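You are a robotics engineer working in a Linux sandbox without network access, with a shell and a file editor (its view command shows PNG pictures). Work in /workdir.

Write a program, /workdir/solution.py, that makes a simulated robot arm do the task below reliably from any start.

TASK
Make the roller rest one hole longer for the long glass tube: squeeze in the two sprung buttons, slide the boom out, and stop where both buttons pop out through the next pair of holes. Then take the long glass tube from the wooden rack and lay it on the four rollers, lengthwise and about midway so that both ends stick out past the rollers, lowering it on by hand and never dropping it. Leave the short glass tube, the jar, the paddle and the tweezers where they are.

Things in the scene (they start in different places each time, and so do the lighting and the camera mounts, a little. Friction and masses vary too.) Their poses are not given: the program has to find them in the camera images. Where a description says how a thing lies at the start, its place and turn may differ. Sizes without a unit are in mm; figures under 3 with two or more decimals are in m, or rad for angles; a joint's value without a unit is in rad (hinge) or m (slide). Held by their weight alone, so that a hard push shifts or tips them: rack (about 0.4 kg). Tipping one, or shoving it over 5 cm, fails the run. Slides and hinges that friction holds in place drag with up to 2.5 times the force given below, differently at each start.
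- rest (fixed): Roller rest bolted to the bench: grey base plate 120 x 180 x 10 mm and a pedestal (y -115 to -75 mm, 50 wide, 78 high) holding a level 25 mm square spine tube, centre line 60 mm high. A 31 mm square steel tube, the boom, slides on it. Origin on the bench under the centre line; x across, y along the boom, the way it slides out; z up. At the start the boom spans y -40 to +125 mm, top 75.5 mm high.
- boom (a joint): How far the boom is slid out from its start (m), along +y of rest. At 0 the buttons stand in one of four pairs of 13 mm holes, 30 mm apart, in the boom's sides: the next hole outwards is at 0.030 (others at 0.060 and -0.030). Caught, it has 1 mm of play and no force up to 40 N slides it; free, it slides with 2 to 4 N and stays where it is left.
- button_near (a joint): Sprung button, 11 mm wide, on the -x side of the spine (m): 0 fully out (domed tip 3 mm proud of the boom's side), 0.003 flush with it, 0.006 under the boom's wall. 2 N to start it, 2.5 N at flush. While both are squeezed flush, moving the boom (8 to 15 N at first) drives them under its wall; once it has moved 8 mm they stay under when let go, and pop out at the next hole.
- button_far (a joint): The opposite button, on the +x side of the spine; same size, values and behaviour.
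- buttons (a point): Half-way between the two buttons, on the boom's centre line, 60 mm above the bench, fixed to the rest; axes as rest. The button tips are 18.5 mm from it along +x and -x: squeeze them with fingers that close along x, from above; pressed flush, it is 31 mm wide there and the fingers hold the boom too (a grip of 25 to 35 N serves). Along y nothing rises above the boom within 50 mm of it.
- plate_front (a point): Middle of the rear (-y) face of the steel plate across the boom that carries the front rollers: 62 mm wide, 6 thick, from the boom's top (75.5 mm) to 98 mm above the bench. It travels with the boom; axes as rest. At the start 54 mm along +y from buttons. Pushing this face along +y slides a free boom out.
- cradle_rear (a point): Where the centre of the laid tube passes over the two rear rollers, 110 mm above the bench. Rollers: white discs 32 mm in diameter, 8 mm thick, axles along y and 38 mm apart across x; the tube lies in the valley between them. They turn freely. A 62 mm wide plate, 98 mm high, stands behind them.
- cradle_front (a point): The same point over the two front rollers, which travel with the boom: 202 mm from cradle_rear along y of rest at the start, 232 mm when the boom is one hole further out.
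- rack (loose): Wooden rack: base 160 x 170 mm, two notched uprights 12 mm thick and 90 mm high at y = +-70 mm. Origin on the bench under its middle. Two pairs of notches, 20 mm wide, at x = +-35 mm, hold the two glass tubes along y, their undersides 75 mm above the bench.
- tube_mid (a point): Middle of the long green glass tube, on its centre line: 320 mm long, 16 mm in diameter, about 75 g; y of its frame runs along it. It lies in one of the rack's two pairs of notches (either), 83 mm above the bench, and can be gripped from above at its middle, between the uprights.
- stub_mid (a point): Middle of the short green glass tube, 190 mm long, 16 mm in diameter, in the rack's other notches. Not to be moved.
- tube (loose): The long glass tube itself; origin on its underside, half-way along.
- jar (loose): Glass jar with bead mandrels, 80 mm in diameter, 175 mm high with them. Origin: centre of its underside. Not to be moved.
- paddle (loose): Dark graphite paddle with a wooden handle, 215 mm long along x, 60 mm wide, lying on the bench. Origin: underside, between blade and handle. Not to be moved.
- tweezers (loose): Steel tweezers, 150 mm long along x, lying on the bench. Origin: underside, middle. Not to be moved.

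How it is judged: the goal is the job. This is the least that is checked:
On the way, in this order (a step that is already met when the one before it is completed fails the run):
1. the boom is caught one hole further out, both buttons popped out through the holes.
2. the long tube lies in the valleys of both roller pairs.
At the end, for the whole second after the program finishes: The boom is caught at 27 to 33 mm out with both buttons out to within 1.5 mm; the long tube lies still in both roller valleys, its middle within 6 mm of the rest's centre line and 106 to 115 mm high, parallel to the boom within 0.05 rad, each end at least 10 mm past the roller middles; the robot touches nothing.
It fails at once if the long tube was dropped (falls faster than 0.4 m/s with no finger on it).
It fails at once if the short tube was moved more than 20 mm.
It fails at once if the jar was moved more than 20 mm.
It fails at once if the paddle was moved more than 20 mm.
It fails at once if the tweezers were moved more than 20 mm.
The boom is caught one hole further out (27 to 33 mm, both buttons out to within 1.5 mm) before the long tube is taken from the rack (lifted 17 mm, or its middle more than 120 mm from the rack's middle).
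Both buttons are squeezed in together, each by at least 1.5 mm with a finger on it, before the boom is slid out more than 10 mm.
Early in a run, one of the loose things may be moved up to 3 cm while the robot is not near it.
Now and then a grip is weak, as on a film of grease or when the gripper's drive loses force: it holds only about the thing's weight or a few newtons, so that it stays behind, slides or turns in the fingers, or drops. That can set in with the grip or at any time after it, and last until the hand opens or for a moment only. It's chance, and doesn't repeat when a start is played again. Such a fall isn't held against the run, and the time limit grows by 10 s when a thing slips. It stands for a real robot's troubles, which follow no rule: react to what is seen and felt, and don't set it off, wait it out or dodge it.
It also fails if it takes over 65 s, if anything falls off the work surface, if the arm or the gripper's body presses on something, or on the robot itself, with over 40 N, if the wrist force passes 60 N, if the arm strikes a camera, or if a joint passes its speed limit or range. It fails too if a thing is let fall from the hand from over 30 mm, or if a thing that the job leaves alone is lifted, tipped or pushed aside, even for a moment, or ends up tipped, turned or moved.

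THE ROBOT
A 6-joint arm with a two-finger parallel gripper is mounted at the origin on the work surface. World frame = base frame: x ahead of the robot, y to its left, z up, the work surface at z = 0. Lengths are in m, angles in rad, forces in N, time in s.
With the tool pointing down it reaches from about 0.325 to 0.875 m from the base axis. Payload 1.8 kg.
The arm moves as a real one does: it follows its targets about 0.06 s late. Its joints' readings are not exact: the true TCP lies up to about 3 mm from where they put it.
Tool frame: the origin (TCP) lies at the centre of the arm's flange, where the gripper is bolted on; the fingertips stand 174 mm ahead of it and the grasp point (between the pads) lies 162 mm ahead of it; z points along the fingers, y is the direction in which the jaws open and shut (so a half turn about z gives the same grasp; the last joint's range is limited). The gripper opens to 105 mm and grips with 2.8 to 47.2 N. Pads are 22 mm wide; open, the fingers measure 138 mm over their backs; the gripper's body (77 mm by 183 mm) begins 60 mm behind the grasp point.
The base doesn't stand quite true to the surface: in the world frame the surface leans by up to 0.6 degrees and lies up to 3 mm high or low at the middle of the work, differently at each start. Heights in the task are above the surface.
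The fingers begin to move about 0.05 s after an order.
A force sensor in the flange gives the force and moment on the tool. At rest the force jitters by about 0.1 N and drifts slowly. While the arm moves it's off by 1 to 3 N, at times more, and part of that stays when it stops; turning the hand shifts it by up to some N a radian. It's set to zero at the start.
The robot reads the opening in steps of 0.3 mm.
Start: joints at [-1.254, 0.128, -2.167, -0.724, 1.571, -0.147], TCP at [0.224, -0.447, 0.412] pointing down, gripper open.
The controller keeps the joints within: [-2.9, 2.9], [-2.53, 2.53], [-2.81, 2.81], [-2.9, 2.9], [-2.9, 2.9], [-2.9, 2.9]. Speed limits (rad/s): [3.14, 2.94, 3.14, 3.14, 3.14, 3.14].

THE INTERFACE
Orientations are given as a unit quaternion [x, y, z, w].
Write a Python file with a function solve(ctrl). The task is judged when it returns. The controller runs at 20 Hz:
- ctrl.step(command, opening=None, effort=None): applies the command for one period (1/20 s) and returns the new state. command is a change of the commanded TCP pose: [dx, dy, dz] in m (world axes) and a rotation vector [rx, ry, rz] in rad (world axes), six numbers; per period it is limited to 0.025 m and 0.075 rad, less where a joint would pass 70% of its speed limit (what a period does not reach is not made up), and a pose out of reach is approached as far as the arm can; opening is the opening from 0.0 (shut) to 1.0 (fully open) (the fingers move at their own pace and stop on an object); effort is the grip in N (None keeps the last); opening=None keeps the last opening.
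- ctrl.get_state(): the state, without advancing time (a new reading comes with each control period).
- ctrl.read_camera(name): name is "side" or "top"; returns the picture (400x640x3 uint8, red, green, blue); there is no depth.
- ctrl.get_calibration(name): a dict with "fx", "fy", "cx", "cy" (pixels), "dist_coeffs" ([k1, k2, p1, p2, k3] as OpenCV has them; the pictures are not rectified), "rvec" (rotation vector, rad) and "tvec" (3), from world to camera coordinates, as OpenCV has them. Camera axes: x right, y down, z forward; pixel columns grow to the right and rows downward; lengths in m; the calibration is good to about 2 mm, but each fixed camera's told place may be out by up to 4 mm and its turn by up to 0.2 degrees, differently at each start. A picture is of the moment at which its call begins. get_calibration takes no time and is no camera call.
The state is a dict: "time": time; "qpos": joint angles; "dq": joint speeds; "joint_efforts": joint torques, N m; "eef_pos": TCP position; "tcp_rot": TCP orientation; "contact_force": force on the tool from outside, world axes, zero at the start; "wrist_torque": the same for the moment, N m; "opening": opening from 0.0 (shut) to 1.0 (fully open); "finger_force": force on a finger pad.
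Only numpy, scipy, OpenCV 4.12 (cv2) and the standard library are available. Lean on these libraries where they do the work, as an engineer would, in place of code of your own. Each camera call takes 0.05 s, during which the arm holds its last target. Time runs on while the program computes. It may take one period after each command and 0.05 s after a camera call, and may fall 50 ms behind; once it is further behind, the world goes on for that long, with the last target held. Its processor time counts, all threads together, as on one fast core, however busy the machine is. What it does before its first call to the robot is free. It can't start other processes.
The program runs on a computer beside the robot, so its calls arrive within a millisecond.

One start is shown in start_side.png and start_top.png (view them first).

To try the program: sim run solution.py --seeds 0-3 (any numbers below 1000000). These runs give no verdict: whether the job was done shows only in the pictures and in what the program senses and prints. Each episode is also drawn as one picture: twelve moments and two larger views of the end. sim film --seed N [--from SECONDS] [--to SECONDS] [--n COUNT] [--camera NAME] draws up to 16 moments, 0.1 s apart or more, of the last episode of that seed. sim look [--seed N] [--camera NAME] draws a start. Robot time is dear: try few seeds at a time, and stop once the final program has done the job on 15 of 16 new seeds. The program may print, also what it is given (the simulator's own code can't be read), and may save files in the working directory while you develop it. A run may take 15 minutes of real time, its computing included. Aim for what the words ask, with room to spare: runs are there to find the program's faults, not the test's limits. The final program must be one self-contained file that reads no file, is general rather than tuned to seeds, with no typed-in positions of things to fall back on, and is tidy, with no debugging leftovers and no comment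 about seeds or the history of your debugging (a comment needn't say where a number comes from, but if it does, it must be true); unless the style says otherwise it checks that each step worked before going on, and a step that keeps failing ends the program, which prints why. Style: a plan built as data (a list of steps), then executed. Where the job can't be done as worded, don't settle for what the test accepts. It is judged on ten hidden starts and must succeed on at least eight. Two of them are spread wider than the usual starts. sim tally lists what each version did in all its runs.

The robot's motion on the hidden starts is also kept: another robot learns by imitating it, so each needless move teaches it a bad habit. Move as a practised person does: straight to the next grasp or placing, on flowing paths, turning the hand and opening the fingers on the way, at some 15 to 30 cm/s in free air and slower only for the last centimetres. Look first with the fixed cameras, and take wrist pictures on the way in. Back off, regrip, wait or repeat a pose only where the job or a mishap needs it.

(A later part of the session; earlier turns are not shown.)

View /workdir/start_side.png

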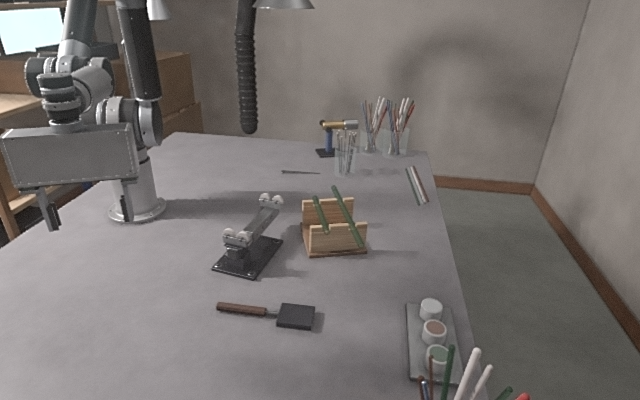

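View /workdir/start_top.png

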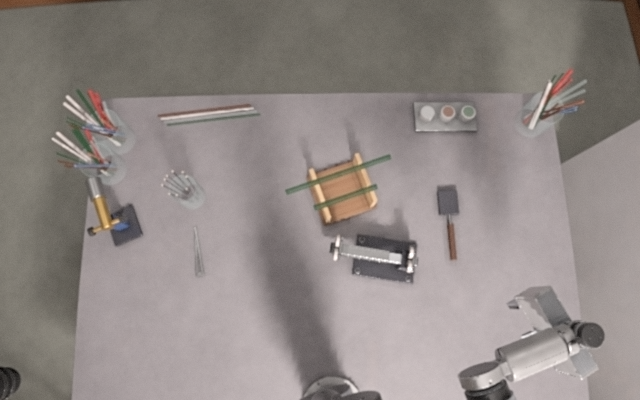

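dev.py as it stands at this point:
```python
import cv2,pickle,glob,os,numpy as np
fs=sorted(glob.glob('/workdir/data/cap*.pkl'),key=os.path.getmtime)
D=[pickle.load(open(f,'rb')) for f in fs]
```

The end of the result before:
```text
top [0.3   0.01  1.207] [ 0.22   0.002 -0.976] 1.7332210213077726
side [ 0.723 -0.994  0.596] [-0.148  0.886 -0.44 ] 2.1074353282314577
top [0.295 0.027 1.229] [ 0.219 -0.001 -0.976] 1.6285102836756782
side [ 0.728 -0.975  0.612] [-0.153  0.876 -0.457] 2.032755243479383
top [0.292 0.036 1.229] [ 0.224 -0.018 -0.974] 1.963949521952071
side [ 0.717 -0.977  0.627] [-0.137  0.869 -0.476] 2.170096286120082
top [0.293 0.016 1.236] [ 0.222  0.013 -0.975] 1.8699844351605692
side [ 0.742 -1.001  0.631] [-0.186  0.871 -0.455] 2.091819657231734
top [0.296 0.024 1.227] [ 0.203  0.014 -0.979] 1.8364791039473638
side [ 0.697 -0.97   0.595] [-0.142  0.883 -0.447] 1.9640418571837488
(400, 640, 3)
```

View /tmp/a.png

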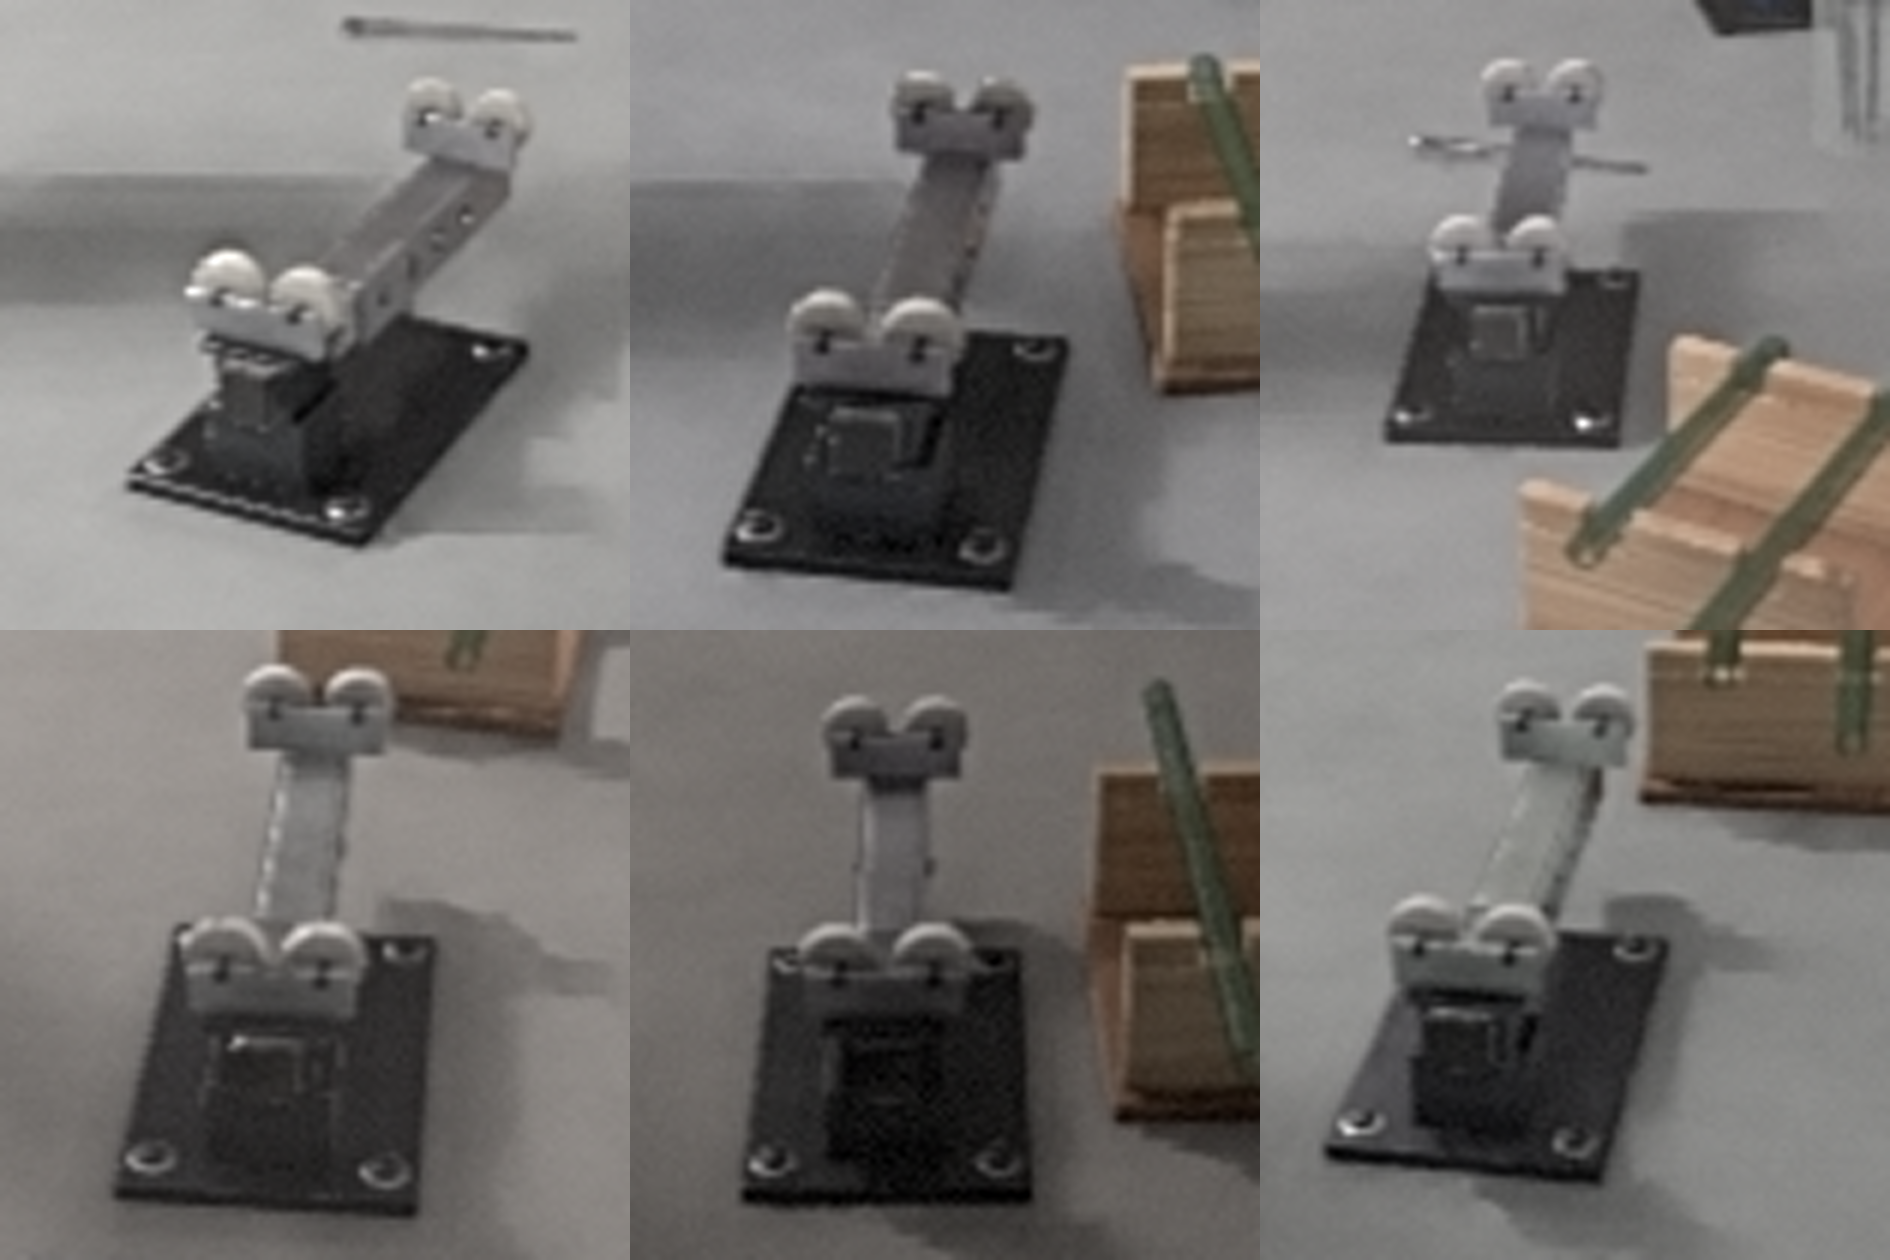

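```bash
cd /workdir; cat > v1.py <<'E'
from dev import *
import time
from scipy import ndimage, optimize
class Camera:
    def __init__(s,c):
        s.R=cv2.Rodrigues(np.asarray(c['rvec'],float))[0]; s.t=np.asarray(c['tvec'],float).ravel()
        s.f=np.array([c['fx'],c['fy']]); s.c=np.array([c['cx'],c['cy']]); s.k=c['dist_coeffs'][0]; s.pos=-s.R.T@s.t
    def project(s,P):
        q=P@s.R.T+s.t; u=q[...,:2]/q[...,2:]
        return u*(1+s.k*(u**2).sum(-1,keepdims=True))*s.f+s.c
def sample(im,uv):
    uv=uv.astype(np.float32); return cv2.remap(im,uv[...,0],uv[...,1],cv2.INTER_LINEAR,borderMode=cv2.BORDER_REPLICATE)
def place(pose,P):
    c,s=np.cos(pose[2]),np.sin(pose[2]); return P@np.array([[c,s,0],[-s,c,0],[0,0,1]])+[pose[0],pose[1],0]
def coarse(cam,g):
    h=.004
    X,Y=np.meshgrid(np.arange(.2,1.0,h),np.arange(-.55,.55,h),indexing='ij')
    L=np.log(sample(g,cam.project(np.dstack([X,Y,X*0+.01])))+5)
    L=np.clip(L-np.median(L),-.8,0)
    a=np.arange(-32,33)*h; A,B=np.meshgrid(a,a,indexing='ij'); best=[]
    for yaw in np.arange(-90,90,6)*np.pi/180:
        u=np.abs(A*np.cos(yaw)+B*np.sin(yaw)); v=np.abs(-A*np.sin(yaw)+B*np.cos(yaw))
        d=np.maximum(u-.06,v-.09)
        inn=(d<0)&(d>-.02)&(u>.025); out=(d>0)&(d<.016)&(u>.025)
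        k=(out/out.sum()-inn/inn.sum()).astype(np.float32)
        r=cv2.filter2D(L,-1,k); i=np.unravel_index(r.argmax(),r.shape); best.append((r[i],X[i],Y[i],yaw))
    return max(best)
def plate_pts(cam,pose):
    P=[];N=[]
    for n,half,ext in (((1,0),.06,.09),((-1,0),.06,.09),((0,1),.09,.06),((0,-1),.09,.06)):
        n=np.array([*n,0.]);t=np.array([-n[1],n[0],0])
        nw=place([0,0,pose[2]],n); z=0 if nw@(cam.pos-place(pose,n*half))>0 else .01
        for s in np.arange(-ext+.006,ext-.005,.004):
            if n[1] and abs(s)<.036 and (cam.pos[2]>1 or n[1]>0): continue
            P.append(n*half+t*s+[0,0,z]);N.append(n)
    return np.array(P),np.array(N)
def refine(cam,g,pose):
    pose=np.array(pose)
    for w in (4,3,2,2):
        P,N=plate_pts(cam,pose)
        uv=cam.project(place(pose,P)); T=cam.project(place(pose,P+np.cross(N,[0,0,1])*.001))-uv
        n=T[:,::-1]*[1,-1]; n/=np.linalg.norm(n,axis=1)[:,None]
        n*=np.sign(((cam.project(place(pose,P+N*.001))-uv)*n).sum(1))[:,None]
        s=np.arange(-w,w+.01,.125)
        q=uv[:,None]+s[None,:,None]*n[:,None]
        G=sample(g,q+.75*n[:,None])-sample(g,q-.75*n[:,None])
        G=ndimage.gaussian_filter1d(G,3,axis=1)
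        i=G.argmax(1); e=q[np.arange(len(i)),i]; ok=(G.max(1)>6)&(i>0)&(i<len(s)-1)
        f=lambda p:((cam.project(place(p,P[ok]))-e[ok])*n[ok]).sum(1)
        r=optimize.least_squares(f,pose,loss='cauchy',f_scale=.3,x_scale=[.001,.001,.01]);pose=r.x
    return pose,np.mean(np.abs(r.fun)<.5)*ok.mean()
if __name__=='__main__':
  out=[]
  for d in D:
    t=time.time();c={n:Camera(d[n+'_cal']) for n in('top','side')};g={n:d[n][0].astype(np.float32).mean(2) for n in c}
    b=coarse(c['top'],g['top']);p,q=refine(c['top'],g['top'],b[1:]);p2,q2=refine(c['side'],g['side'],p);p2,q2=refine(c['side'],g['side'],p2)
    print(np.round(b,3),p.round(4),round(q,2),round(q2,2),((p2-p)*1000).round(1),round(time.time()-t,2));out.append((p,p2))
  pickle.dump(out,open('/tmp/poses.pkl','wb'))
  ims=[]
  for z in (.01,.0755,.1):
    X,Y=np.meshgrid(np.arange(-.08,.08,.0004),np.arange(-.12,.2,.0004),indexing='ij')
    acc=0
    for d,(p,_) in zip(D,out):
        acc=acc+sample(np.mean(d['top'],0).astype(np.float32),Camera(d['top_cal']).project(place(p,np.dstack([X,Y,X*0+z]))))/16
    im=np.clip(acc*1.3,0,255).astype(np.uint8)[...,::-1].copy()
    for y in range(-120,200,10):
        u=int((y+120)/.4);cv2.line(im,(u,0),(u,12),(0,0,255))
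        if y%20==0:cv2.putText(im,str(y),(u-10,25),0,.4,(0,0,255))
    ims.append(im)
  cv2.imwrite('/tmp/a.png',cv2.resize(np.vstack(ims),None,fx=1.3,fy=1.3))
E
python3 v1.py
```

View /tmp/a.png

```text
[ 0.394  0.444 -0.07  -0.209] [ 0.4443 -0.0719 -0.2142] 0.75 0.72 [-7.3  3.7 11. ] 0.22
[0.276 0.508 0.102 0.209] [0.5097 0.1051 0.1934] 0.54 0.35 [  1.2 -10.2 -24.4] 0.18
[ 0.407  0.448  0.01  -0.209] [ 0.447   0.009  -0.1775] 0.73 0.62 [-3.5 -0.2  9.8] 0.13
[ 0.313  0.576 -0.126 -0.105] [ 0.5765 -0.1286 -0.0863] 0.58 0.21 [-10.   10.5 114.5] 0.15
[ 0.334  0.496 -0.142  0.   ] [ 0.4966 -0.141   0.0347] 0.77 0.59 [ 1.1 -4.3  4.7] 0.13
[ 0.429  0.488 -0.01  -0.105] [ 0.4868 -0.0093 -0.0993] 0.78 0.55 [0.5 0.4 4.1] 0.13
[0.391 0.432 0.014 0.   ] [ 0.4289  0.0114 -0.0505] 0.76 0.65 [0.2 9.9 1.4] 0.14
[ 0.461  0.508  0.062 -0.105] [ 0.5086  0.0627 -0.1175] 0.82 0.66 [-3.9  5.9  4.7] 0.14
[0.423 0.464 0.09  0.105] [0.463  0.0893 0.1303] 0.67 0.7 [-2.  -2.2 -2.5] 0.14
[ 0.349  0.568 -0.166  0.   ] [ 0.5683 -0.1642  0.1193] 0.73 0.45 [-8.7  1.3  5.8] 0.14
[ 0.278  0.496 -0.198  0.   ] [ 0.4946 -0.1931  0.0789] 0.5 0.16 [ 1.9 16.7 67.6] 0.15
[ 0.409  0.492 -0.09  -0.209] [ 0.4908 -0.088  -0.2084] 0.63 0.68 [4.3 1.5 5.6] 0.15
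[ 0.425  0.52   0.138 -0.105] [ 0.517   0.1403 -0.1434] 0.84 0.36 [-6.5  4.9 42. ] 0.16
[ 0.39   0.48  -0.126  0.   ] [ 0.4802 -0.1247  0.0134] 0.86 0.77 [-7.   4.1 11.5] 0.13
[ 0.438  0.552 -0.142  0.209] [ 0.5524 -0.1457  0.1594] 0.92 0.6 [-0.7 -4.4  6.1] 0.14
[ 0.36   0.46   0.122 -0.209] [ 0.4574  0.124  -0.2054] 0.71 0.59 [-0.5 -4.  18.1] 0.13
```

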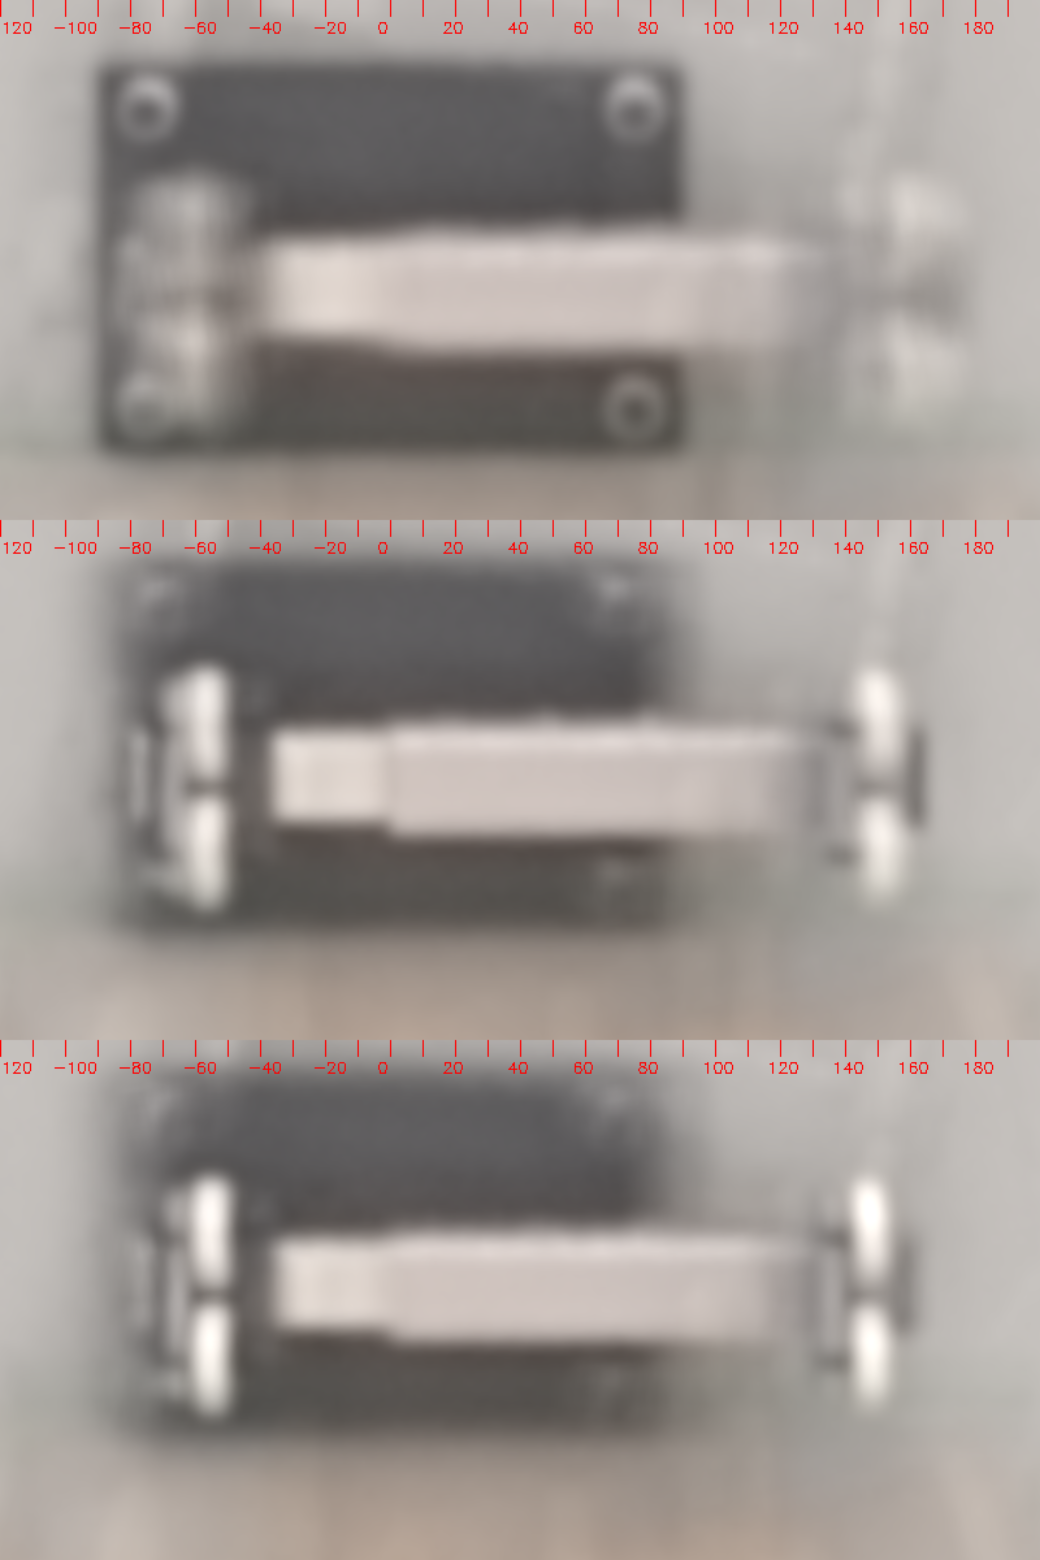

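```bash
cd /workdir; python3 -c "
from dev import *
def gr(im):
    L=np.log(im.astype(np.float32)+8); m=L[...,1]-(L[...,0]+L[...,2])/2
    return cv2.GaussianBlur(m-np.median(m[150:350:4,150:450:4]),(0,0),.6)
o=[np.hstack([gr(D[i]['top'][0])[50:350,40:600],gr(D[i]['side'][0])[80:380,140:540]]) for i in (0,1,6,10,12,14,15,5)]
cv2.imwrite('/tmp/a.png',np.clip(np.hstack([np.vstack(o[:4]),np.vstack(o[4:])])*600+40,0,255))
ims=[d['top'][0][40:340,40:520,::-1] for d in D]
cv2.imwrite('/tmp/b.png',np.vstack([np.hstack(ims[i:i+4]) for i in range(0,16,4)]))
"
```

View /tmp/a.png

View /tmp/b.png

```text
[ WARN:0@0.235] global loadsave.cpp:1063 imwrite_ Unsupported depth image for selected encoder is fallbacked to CV_8U.
```

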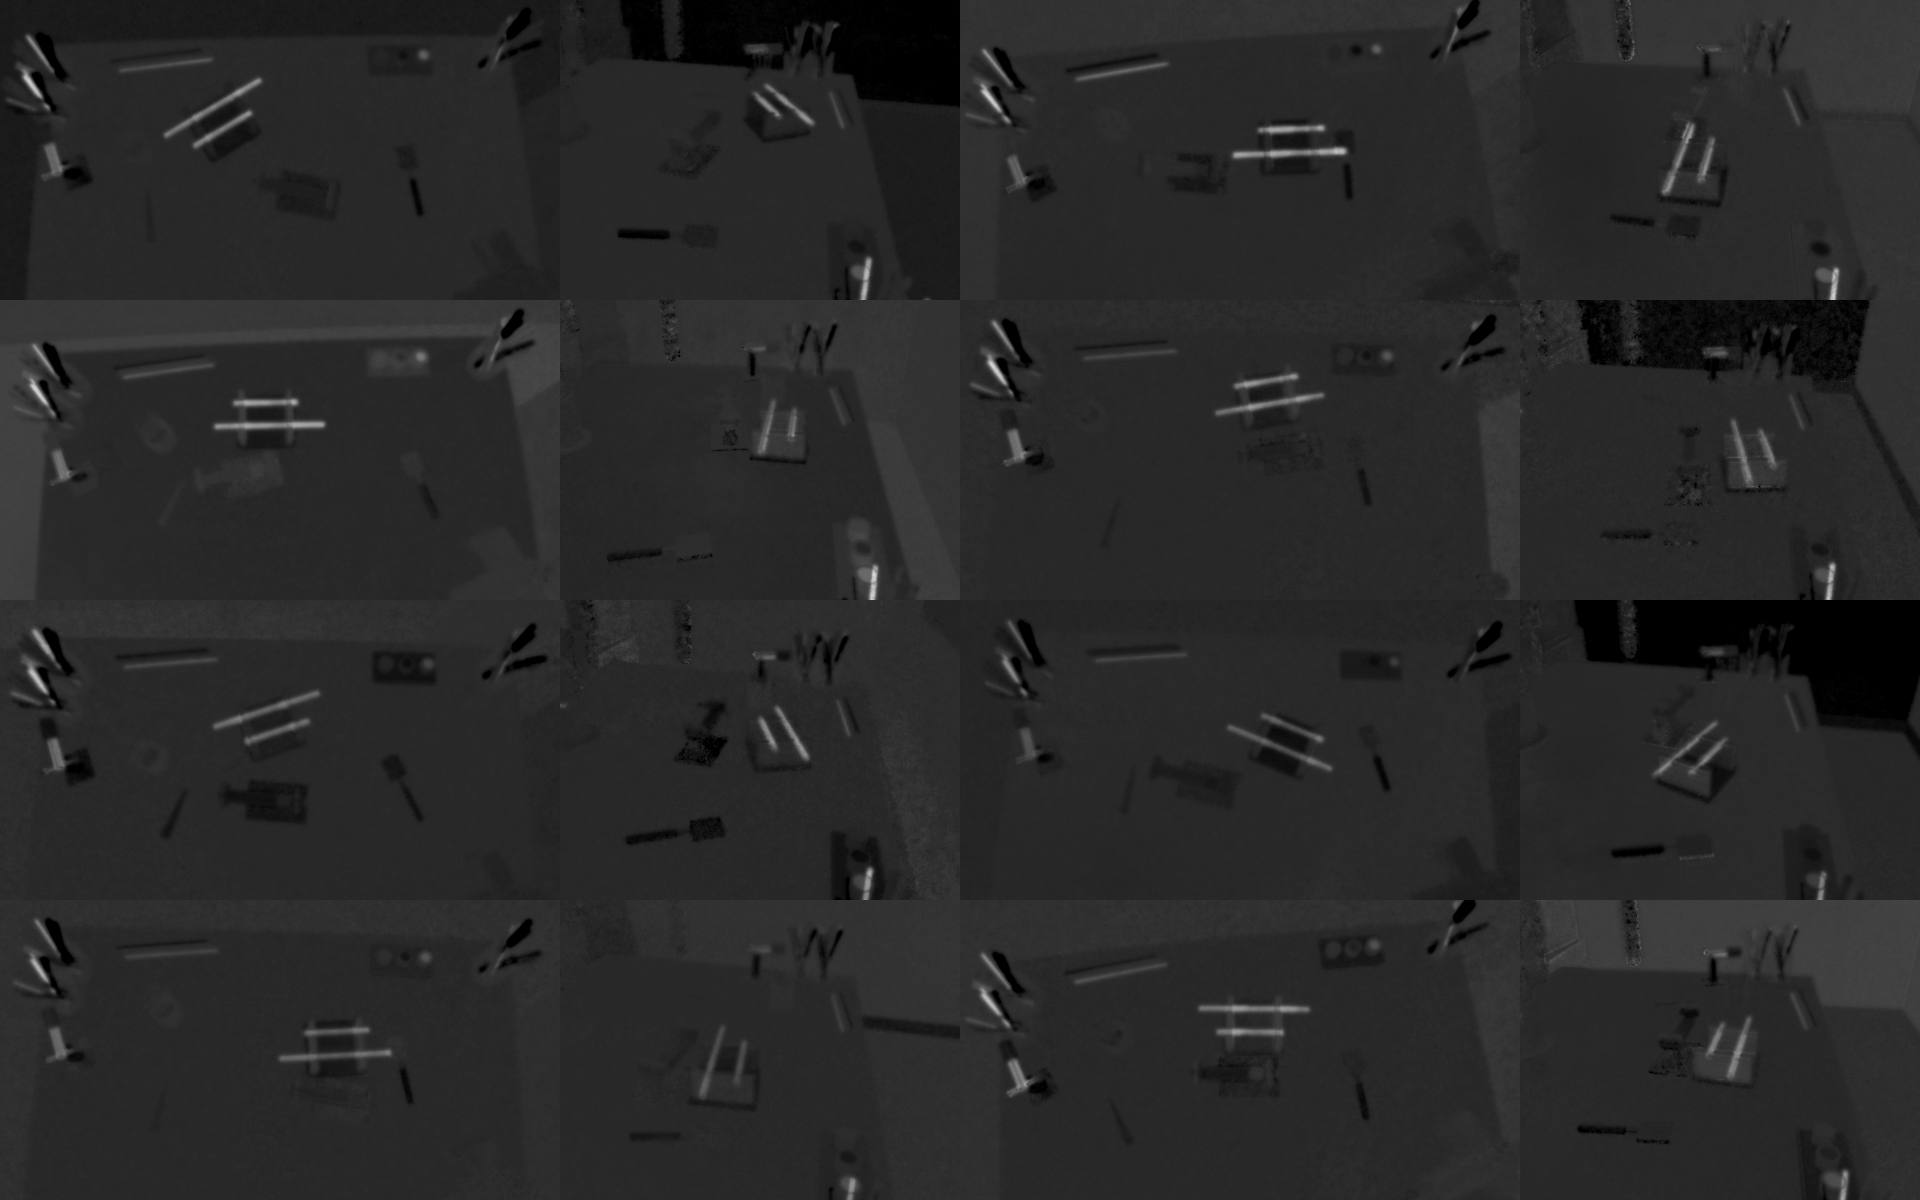

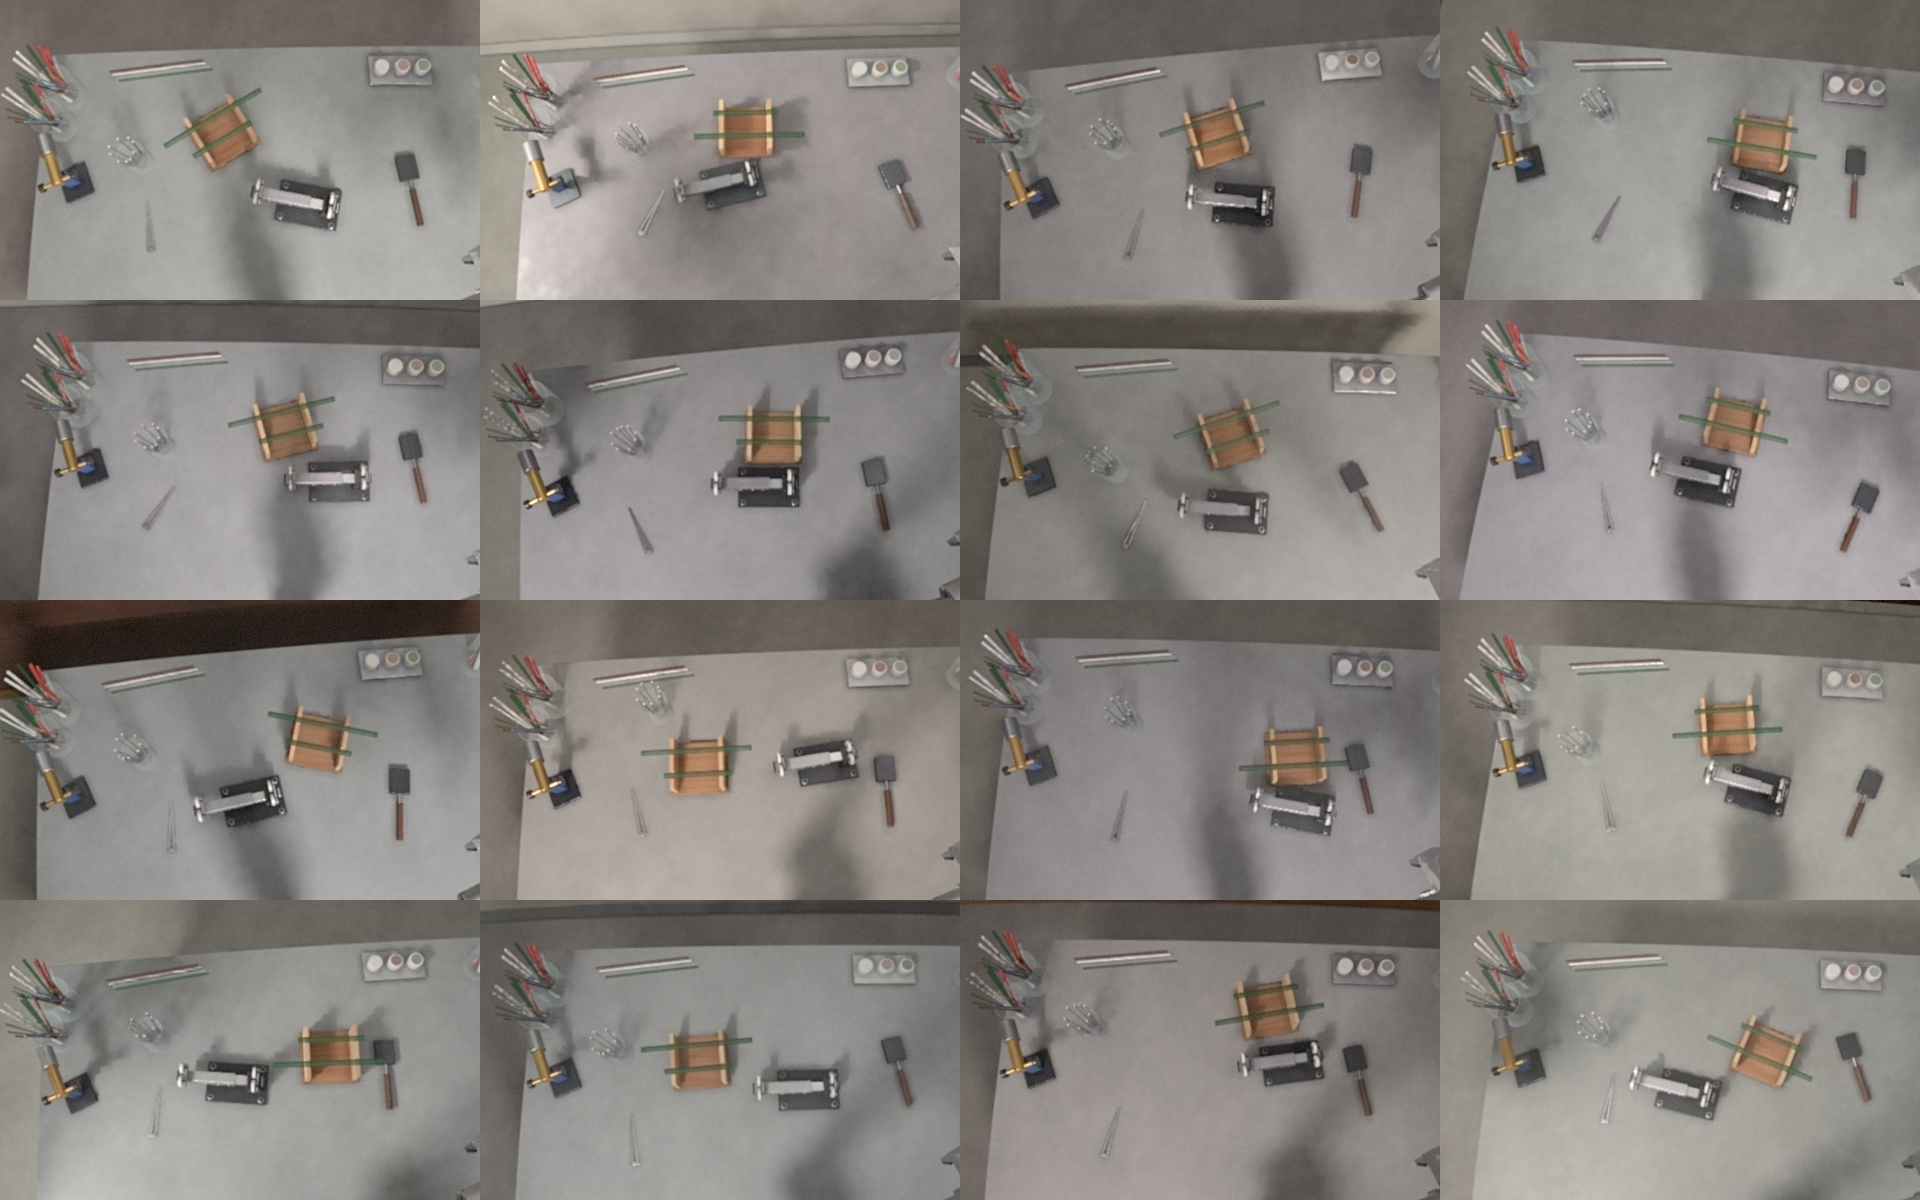

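```bash
cd /workdir; sed -n '2,/^if __name__/p' v1.py | sed '$d' > /tmp/v.txt; (echo "import cv2,pickle,numpy as np"; cat /tmp/v.txt; cat <<'E'
from scipy.spatial.transform import Rotation as Rot
def solve(ctrl):
    c={n:Camera(ctrl.get_calibration(n)) for n in('top','side')};im={n:ctrl.read_camera(n) for n in c};g={n:im[n].astype(np.float32).mean(2) for n in c}
    b=coarse(c['top'],g['top']);p,q=refine(c['top'],g['top'],b[1:])
    s=ctrl.get_state(); S={'p':s['eef_pos'].copy(),'R':Rot.from_quat(s['tcp_rot']),'s':s}
    ex=place([0,0,p[2]],np.array([1.,0,0]));ey=place([0,0,p[2]],np.array([0.,1,0]));M=np.array([ex,ey,[0,0,1]])
    B=place(p,np.array([0,.079,.06+.162])); shots=[im]
    def step(P,R=None,log=None,**k):
        R=R or S['R']
        s=ctrl.step(np.r_[P-S['p'],(R*S['R'].inv()).as_rotvec()],**k);S.update(p=P.copy(),R=R,s=s)
        if log: print(log,'%.2f'%s['time'],(M@(P-B)*1e3).round(1),(M@(s['eef_pos']-B)*1e3).round(2),'F',(M@s['contact_force']).round(1),'T',(M@s['wrist_torque']).round(2),'%.1f %.1f'%(s['opening']*105,s['finger_force']))
        return s
    R1=Rot.from_euler('xz',[np.pi,p[2]-np.pi/2]);R0=S['R'];P0=S['p'].copy()
    for i in range(1,61):
        u=i/60;u=u**3*(10-15*u+6*u*u);C=B+[0,0,.17];C2=B+[0,0,.12]
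        step((1-u)**3*P0+3*u*(1-u)**2*C+3*u*u*(1-u)*C2+u**3*B,Rot.from_rotvec((R1*R0.inv()).as_rotvec()*min(1,u*1.3))*R0,opening=.58,effort=8,log='a' if i%8==0 or i>56 else None)
    for i in range(3):s=step(B,log='h')
    F0=s['contact_force']
    for i in range(12):s=step(B,opening=0,effort=8,log='c')
    for i in range(16):
        f=(s['contact_force']-F0)@ex;s=step(S['p']+ex*np.clip(f*.00005,-.0005,.0005),log='x',effort=8 if i<10 else 30)
    for i in range(60):
        F=M@(s['contact_force']-F0)
        if F[1]<-25:break
        s=step(S['p']+ey*.0007+ex*np.clip(F[0]*.00001,-.0002,.0002),log='s')
    for i in range(3):step(S['p'],log='w')
    for i in range(4):step(S['p']-ey*.0004,log='b')
    for i in range(5):step(S['p'],log='o',opening=.55)
    shots.append({n:ctrl.read_camera(n) for n in c})
    for i in range(10):step(S['p']+[0,0,.008])
    for i in range(3):step(S['p'])
    shots.append({n:ctrl.read_camera(n) for n in c})
    pickle.dump(shots,open('data/exp_%d.pkl'%int(abs(c['top'].t[0])*1e7),'wb'))
E
) > exp.py; sim run exp.py --seeds 0
```

```text
seed 0: ran (10.05 s)
  peaks (forces smoothed over 0.04 s; joint_speed as a share of its limit): {'wrist_N': 31.9, 'joint_speed': 0.51}
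  printed:
    a 0.50 [-128.2 -464.5  188.4] [-131.96 -476.17  188.8 ] F [-0.3 -0.8  0.2] T [-0.06  0.   -0.01] 61.5 0.0
    a 0.90 [ -92.  -333.4  181. ] [ -99.67 -359.76  183.99] F [-0.4 -1.4 -0.4] T [-0.03 -0.    0.  ] 60.9 0.0
    a 1.30 [ -43.2 -156.6  160.5] [ -51.3  -181.17  171.65] F [-0.3 -0.4 -0. ] T [ 0.02 -0.02  0.  ] 60.9 0.0
    a 1.70 [-11.4 -41.3 120.7] [-18.47 -52.58 129.63] F [ 2.  -0.1  0. ] T [ 0.02 -0.06 -0.  ] 60.9 0.0
    a 2.10 [-1.3 -4.6 66.7] [-3.62 -7.2  78.88] F [ 2.5 -0.8  0.6] T [-0.01 -0.08 -0.01] 60.9 0.0
    a 2.50 [-0.  -0.1 20.2] [ 0.73 -0.71 30.6 ] F [ 2.6 -1.  -0.3] T [-0.04 -0.09  0.  ] 60.9 0.0
    a 2.90 [-0. -0.  1.] [ 0.36 -0.32  3.89] F [ 3.3 -1.   0. ] T [-0.04 -0.09  0.  ] 60.9 0.0
    a 2.95 [-0.  -0.   0.4] [ 0.28 -0.28  2.6 ] F [ 3.1 -0.6  0.1] T [-0.03 -0.09 -0.  ] 60.9 0.0
    a 3.00 [-0.  -0.   0.1] [ 0.23 -0.24  1.85] F [ 3.  -1.2 -0. ] T [-0.03 -0.09  0.01] 60.9 0.0
    a 3.05 [-0. -0.  0.] [ 0.21 -0.21  1.49] F [ 3.2 -0.8 -0.1] T [-0.03 -0.1  -0.  ] 60.9 0.0
    a 3.10 [0. 0. 0.] [ 0.21 -0.19  1.42] F [ 3.2 -0.5 -0.1] T [-0.03 -0.1   0.  ] 60.9 0.0
    h 3.15 [0. 0. 0.] [ 0.22 -0.17  1.47] F [ 3.3 -0.7 -0.3] T [-0.03 -0.1   0.  ] 60.9 0.0
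    h 3.20 [0. 0. 0.] [ 0.21 -0.16  1.48] F [ 3.1 -0.9  0. ] T [-0.02 -0.1  -0.  ] 60.9 0.0
    h 3.25 [0. 0. 0.] [ 0.21 -0.16  1.48] F [ 3.3 -0.8  0. ] T [-0.03 -0.09  0.  ] 60.9 0.0
    c 3.30 [0. 0. 0.] [ 0.21 -0.16  1.48] F [ 3.2 -0.7 -0.1] T [-0.02 -0.11 -0.  ] 60.9 0.0
    c 3.35 [0. 0. 0.] [ 0.21 -0.16  1.48] F [ 3.2 -0.7  0.2] T [-0.03 -0.1  -0.01] 56.9 0.0
    c 3.40 [0. 0. 0.] [ 0.21 -0.16  1.48] F [ 3.2 -0.7 -0. ] T [-0.03 -0.1   0.  ] 49.2 0.0
    c 3.45 [0. 0. 0.] [-0.09 -0.14  1.31] F [-12.3  -1.3  13.1] T [-0.15  3.05 -0.04] 41.6 7.8
    c 3.50 [0. 0. 0.] [-0.89 -0.09  0.87] F [-14.1  -1.1  14.6] T [-0.21  3.3  -0.06] 39.4 8.1
    c 3.55 [0. 0. 0.] [-1.28 -0.05  0.66] F [-13.2  -1.9  14.7] T [-0.28  3.16 -0.07] 38.4 8.0
    c 3.60 [0. 0. 0.] [-1.34 -0.04  0.65] F [-13.3  -2.2  15.3] T [-0.36  3.14 -0.07] 38.1 8.0
    c 3.65 [0. 0. 0.] [-1.34 -0.04  0.66] F [-13.2  -2.1  15.5] T [-0.36  3.16 -0.06] 38.1 8.0
    c 3.70 [0. 0. 0.] [-1.34 -0.04  0.65] F [-13.2  -2.1  15.4] T [-0.37  3.16 -0.06] 38.1 8.0
    c 3.75 [0. 0. 0.] [-1.34 -0.04  0.65] F [-13.1  -2.1  15.3] T [-0.37  3.15 -0.06] 38.1 8.0
    c 3.80 [0. 0. 0.] [-1.34 -0.04  0.65] F [-13.2  -2.1  15.4] T [-0.38  3.16 -0.07] 38.1 8.0
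    c 3.85 [0. 0. 0.] [-1.34 -0.04  0.65] F [-13.3  -2.2  15.5] T [-0.36  3.15 -0.07] 38.1 8.0
    x 3.90 [-0.5 -0.   0. ] [-1.34 -0.04  0.65] F [-13.1  -2.3  15.4] T [-0.37  3.15 -0.05] 38.1 8.0
    x 3.95 [-1. -0.  0.] [-1.56 -0.05  0.58] F [-13.3  -1.5  14.9] T [-0.26  3.14 -0.07] 37.5 8.0
    x 4.00 [-1.5 -0.   0. ] [-2.13 -0.07  0.54] F [-13.6  -0.4  15.8] T [-0.07  3.14 -0.09] 36.5 8.0
    x 4.05 [-2. -0.  0.] [-2.67 -0.1   0.54] F [-13.1   0.3  15.9] T [ 0.09  3.13 -0.11] 35.4 8.0
    x 4.10 [-2.5 -0.   0. ] [-3.16 -0.13  0.55] F [-13.    0.6  16. ] T [ 0.2   3.13 -0.11] 34.3 8.0
    x 4.15 [-3. -0.  0.] [-3.58 -0.16  0.58] F [-9.4  1.2 12.1] T [ 0.26  2.38 -0.1 ] 33.7 8.0
    x 4.20 [-3.5 -0.   0. ] [-3.95 -0.18  0.59] F [-9.   1.3 11.4] T [ 0.3   2.34 -0.09] 32.9 8.0
    x 4.25 [-4. -0.  0.] [-4.37 -0.2   0.6 ] F [-8.6  1.7 10.8] T [ 0.37  2.27 -0.09] 32.1 8.0
    x 4.30 [-4.5 -0.   0. ] [-4.83 -0.23  0.6 ] F [-8.1  2.  10.2] T [ 0.44  2.18 -0.09] 31.3 8.0
    x 4.35 [-5. -0.  0.] [-5.12 -0.26  0.66] F [0.3 2.3 0.4] T [ 0.51  0.62 -0.08] 31.0 8.0
    x 4.40 [-5.1 -0.   0. ] [-5.2  -0.27  0.68] F [ 4.3  2.8 -4.7] T [ 0.6   0.02 -0.06] 30.7 30.0
    x 4.45 [-5.1 -0.   0. ] [-5.21 -0.27  0.67] F [ 3.1  2.7 -3. ] T [ 0.58  0.31 -0.06] 30.7 30.0
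    x 4.50 [-5.1 -0.   0. ] [-5.24 -0.27  0.64] F [-0.9  2.3  2.5] T [ 0.49  1.16 -0.08] 30.7 30.0
    x 4.55 [-5.3 -0.   0. ] [-5.26 -0.27  0.63] F [-3.3  2.2  4.7] T [ 0.46  1.64 -0.09] 30.7 30.0
    x 4.60 [-5.6 -0.   0. ] [-5.35 -0.28  0.66] F [ 3.5  2.8 -1.4] T [ 0.57  0.45 -0.07] 30.7 30.0
    x 4.65 [-5.6 -0.   0. ] [-5.41 -0.29  0.68] F [ 5.9  2.9 -4.3] T [ 0.59  0.07 -0.06] 30.7 30.0
    s 4.70 [-5.6  0.7  0. ] [-5.43 -0.21  0.67] F [ 5.2 -0.4 -2.9] T [ 0.04  0.19 -0.09] 30.7 30.0
    s 4.75 [-5.6  1.4  0. ] [-5.49  0.17  0.68] F [ 8.7 -3.9 -4.7] T [-0.38 -0.38 -0.03] 30.7 30.0
    s 4.80 [-5.5  2.1  0. ] [-5.55  0.62  0.7 ] F [12.9 -6.7 -8.6] T [-0.78 -1.16  0.01] 30.7 30.0
    s 4.85 [-5.4  2.8  0. ] [-5.61  1.07  0.71] F [ 17.1  -7.7 -11.2] T [-0.88 -1.96  0.05] 30.7 30.0
    s 4.90 [-5.3  3.5  0. ] [-5.67  1.57  0.72] F [ 21.3  -7.4 -13.1] T [-0.87 -2.7   0.08] 30.7 30.0
    s 4.95 [-5.1  4.2  0. ] [-5.73  2.1   0.73] F [ 25.9  -7.2 -15.9] T [-0.88 -3.56  0.1 ] 30.7 30.1
    s 5.00 [-4.9  4.9  0. ] [-5.8   2.63  0.75] F [ 30.3  -8.  -18.4] T [-0.96 -4.39  0.14] 30.7 30.1
    s 5.05 [-4.7  5.6  0. ] [-5.79  3.18  0.75] F [ 24.4  -9.4 -17.2] T [-1.16 -3.26  0.16] 30.7 30.1
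    s 5.10 [-4.5  6.3  0. ] [-5.81  3.8   0.75] F [ 22.8  -9.  -16.8] T [-1.17 -2.98  0.16] 30.7 30.1
    s 5.15 [-4.3  7.   0. ] [-5.84  4.46  0.75] F [ 20.5 -10.4 -16.7] T [-1.36 -2.55  0.16] 30.7 30.1
    s 5.20 [-4.1  7.7  0. ] [-5.86  5.14  0.76] F [ 19.2 -10.3 -16.6] T [-1.34 -2.2   0.15] 30.7 30.1
    s 5.25 [-4.   8.4  0. ] [-5.89  5.81  0.76] F [ 17.3 -11.3 -15.8] T [-1.5  -1.84  0.13] 30.7 30.1
    s 5.30 [-3.8  9.1  0. ] [-5.92  6.46  0.77] F [ 16.6 -10.8 -16. ] T [-1.56 -1.65  0.13] 30.7 30.1
    s 5.35 [-3.7  9.8  0. ] [-5.89  7.37  0.76] F [ 14.4  -2.3 -12.6] T [-0.12 -1.33  0.09] 30.7 30.1
    s 5.40 [-3.6 10.5  0. ] [-5.89  8.4   0.76] F [ 13.5  -3.1 -12. ] T [-0.3  -1.23 -0.01] 30.7 30.1
    s 5.45 [-3.5 11.2  0. ] [-5.88  9.31  0.76] F [ 12.9  -3.  -10.4] T [-0.23 -1.08 -0.04] 30.7 30.1
    s 5.50 [-3.4 11.9  0. ] [-5.87 10.07  0.75] F [11.6 -4.5 -9.1] T [-0.47 -0.88 -0.05] 30.7 30.1
    s 5.55 [-3.3 12.6  0. ] [-5.86 10.75  0.75] F [10.7 -4.5 -6.9] T [-0.5  -0.67 -0.05] 30.7 30.1
    s 5.60 [-3.2 13.3  0. ] [-5.84 11.44  0.74] F [ 9.4 -4.8 -6. ] T [-0.5  -0.5  -0.06] 30.7 30.1
    s 5.65 [-3.2 14.   0. ] [-5.84 12.14  0.74] F [ 8.4 -4.8 -4.8] T [-0.55 -0.34 -0.07] 30.7 30.1
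    s 5.70 [-3.1 14.7  0. ] [-5.83 12.85  0.74] F [ 8.  -4.6 -4.1] T [-0.48 -0.24 -0.06] 30.7 30.1
    s 5.75 [-3.1 15.4  0. ] [-5.83 13.56  0.74] F [ 7.8 -4.6 -3.3] T [-0.49 -0.14 -0.06] 30.7 30.1
    s 5.80 [-3.  16.1  0. ] [-5.82 14.28  0.74] F [ 7.  -4.3 -2.7] T [-0.48 -0.03 -0.08] 30.7 30.1
    s 5.85 [-3.  16.8  0. ] [-5.82 14.98  0.74] F [ 6.5 -4.3 -2.2] T [-0.48  0.06 -0.09] 30.7 30.1
    s 5.90 [-3.  17.5  0. ] [-5.8  15.69  0.73] F [ 5.2 -4.8  0.3] T [-0.51  0.28 -0.09] 30.7 30.1
    s 5.95 [-3.  18.2  0. ] [-5.67 16.48  0.67] F [-2.3 -4.6 10.5] T [-0.54  1.67 -0.13] 30.7 30.1
    s 6.00 [-3.  18.9  0. ] [-5.64 17.33  0.66] F [-4.9 -4.1 13.9] T [-0.52  2.09 -0.18] 30.7 30.1
    s 6.05 [-3.1 19.6  0. ] [-5.67 18.13  0.68] F [-3.7 -4.5 11.7] T [-0.53  1.79 -0.2 ] 30.7 30.1
    s 6.10 [-3.2 20.3  0. ] [-5.69 18.86  0.69] F [-2.8 -3.8 10.5] T [-0.5   1.66 -0.21] 30.7 30.1
    s 6.15 [-3.2 21.   0. ] [-5.71 19.55  0.69] F [-2.  -4.5  9.5] T [-0.55  1.52 -0.21] 30.7 30.1
    s 6.20 [-3.3 21.7  0. ] [-5.72 20.25  0.7 ] F [-1.3 -4.4  8.8] T [-0.52  1.43 -0.21] 30.7 30.1
    s 6.25 [-3.3 22.4  0. ] [-5.73 20.94  0.71] F [-1.  -4.6  8. ] T [-0.52  1.33 -0.2 ] 30.7 30.1
    s 6.30 [-3.4 23.1  0. ] [-5.74 21.62  0.72] F [-0.6 -4.6  7.4] T [-0.51  1.25 -0.2 ] 30.7 30.1
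    s 6.35 [-3.4 23.8  0. ] [-5.75 22.31  0.72] F [-0.  -4.3  7.2] T [-0.51  1.18 -0.19] 30.7 30.1
    s 6.40 [-3.4 24.5  0. ] [-5.76 23.    0.73] F [ 0.4 -4.5  6.3] T [-0.51  1.12 -0.18] 30.7 30.1
    s 6.45 [-3.5 25.2  0. ] [-5.77 23.69  0.74] F [ 0.6 -4.3  6. ] T [-0.53  1.07 -0.18] 30.7 30.1
    s 6.50 [-3.5 25.9  0. ] [-5.78 24.37  0.74] F [ 0.7 -4.6  5.8] T [-0.54  1.03 -0.18] 30.7 30.1
    s 6.55 [-3.5 26.6  0. ] [-5.79 25.08  0.75] F [ 1.3 -1.8  4.6] T [ 0.1   0.87 -0.17] 30.7 30.1
    s 6.60 [-3.5 27.3  0. ] [-5.74 26.05  0.76] F [1.  0.2 4.9] T [ 0.12  0.96 -0.2 ] 30.7 30.1
    s 6.65 [-3.6 28.   0. ] [-5.68 26.92  0.73] F [-3.2 -0.7 10.4] T [-0.09  1.72 -0.25] 30.7 30.1
    s 6.70 [-3.6 28.7  0. ] [-5.7  27.69  0.75] F [-1.8 -0.8  9.3] T [-0.12  1.49 -0.28] 30.7 30.1
    s 6.75 [-3.7 29.4  0. ] [-5.71 28.41  0.75] F [-1.3 -0.8  8.3] T [-0.13  1.37 -0.29] 30.7 30.1
    s 6.80 [-3.7 30.1  0. ] [-5.72 29.06  0.76] F [-1.3 -2.6  7.9] T [-0.42  1.31 -0.28] 30.7 30.1
    s 6.85 [-3.8 30.8  0. ] [-5.73 29.68  0.76] F [-0.4 -2.7  7.5] T [-0.42  1.26 -0.26] 30.7 30.1
    s 6.90 [-3.8 31.5  0. ] [-5.74 30.33  0.77] F [-0.6 -2.9  7.5] T [-0.44  1.18 -0.24] 30.7 30.1
    s 6.95 [-3.8 32.2  0. ] [-5.75 31.    0.77] F [-0.2 -2.7  6.7] T [-0.43  1.11 -0.23] 30.7 30.1
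    s 7.00 [-3.9 32.9  0. ] [-5.76 31.59  0.77] F [-0.4 -8.3  7.2] T [-1.45  1.16 -0.2 ] 30.7 30.1
    s 7.05 [-3.9 33.6  0. ] [-5.76 31.9   0.76] F [ -1.1 -12.6   9.1] T [-2.03  1.34 -0.11] 30.7 30.1
    s 7.10 [-3.9 34.3  0. ] [-5.77 32.17  0.75] F [ -2.  -15.2  10.6] T [-2.45  1.51 -0.01] 30.7 30.1
    s 7.15 [-4. 35.  0.] [-5.78 32.47  0.74] F [ -2.6 -18.2  11.6] T [-2.9   1.56  0.02] 30.7 30.1
    s 7.20 [-4.1 35.7  0. ] [-5.8  32.78  0.72] F [ -3.1 -21.   12.2] T [-3.35  1.57  0.04] 30.7 30.0
    s 7.25 [-4.1 36.4  0. ] [-5.82 33.11  0.71] F [ -3.6 -23.9  12.7] T [-3.85  1.6   0.07] 30.7 30.0
    s 7.30 [-4.2 37.1  0. ] [-5.85 33.44  0.7 ] F [ -3.7 -26.6  13.5] T [-4.37  1.61  0.1 ] 30.7 30.0
    w 7.35 [-4.2 37.1  0. ] [-5.87 33.73  0.69] F [ -3.8 -28.6  14.3] T [-4.77  1.63  0.11] 30.7 30.0
    w 7.40 [-4.2 37.1  0. ] [-5.87 33.79  0.69] F [ -4.  -29.   14.3] T [-4.77  1.65  0.13] 30.7 30.0
    w 7.45 [-4.2 37.1  0. ] [-5.87 33.79  0.68] F [ -3.8 -28.8  14.3] T [-4.74  1.64  0.15] 30.7 30.0
    b 7.50 [-4.2 36.7  0. ] [-5.87 33.79  0.69] F [ -3.9 -28.9  14.2] T [-4.74  1.63  0.14] 30.7 30.0
    b 7.55 [-4.2 36.3  0. ] [-5.87 33.79  0.69] F [ -4.  -28.7  14.3] T [-4.73  1.63  0.14] 30.7 30.0
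    b 7.60 [-4.2 35.9  0. ] [-5.87 33.79  0.69] F [ -4.  -28.7  14.2] T [-4.73  1.63  0.14] 30.7 30.0
    b 7.65 [-4.2 35.5  0. ] [-5.87 33.79  0.69] F [ -3.9 -28.8  14.3] T [-4.72  1.65  0.15] 30.7 30.0
    o 7.70 [-4.2 35.5  0. ] [-5.87 33.79  0.69] F [ -4.  -28.8  14.2] T [-4.73  1.63  0.14] 30.7 30.0
    o 7.75 [-4.2 35.5  0. ] [-5.86 34.75  0.73] F [ 3.   0.6 -0. ] T [ 0.09 -0.13  0.  ] 34.8 0.0
    o 7.80 [-4.2 35.5  0. ] [-5.86 35.01  0.79] F [ 2.9 -0.9 -0.1] T [-0.05 -0.08  0.  ] 42.4 0.0
    o 7.85 [-4.2 35.5  0. ] [-5.65 35.22  0.94] F [ 3.  -0.9 -0.1] T [-0.03 -0.09  0.  ] 51.1 0.0
    o 7.90 [-4.2 35.5  0. ] [-5.37 35.35  0.84] F [ 2.8 -0.8 -0.1] T [-0.03 -0.09  0.  ] 55.5 0.0
seed 0 drawn, picture: /workdir/pics/film_17_0.png
1 run
```

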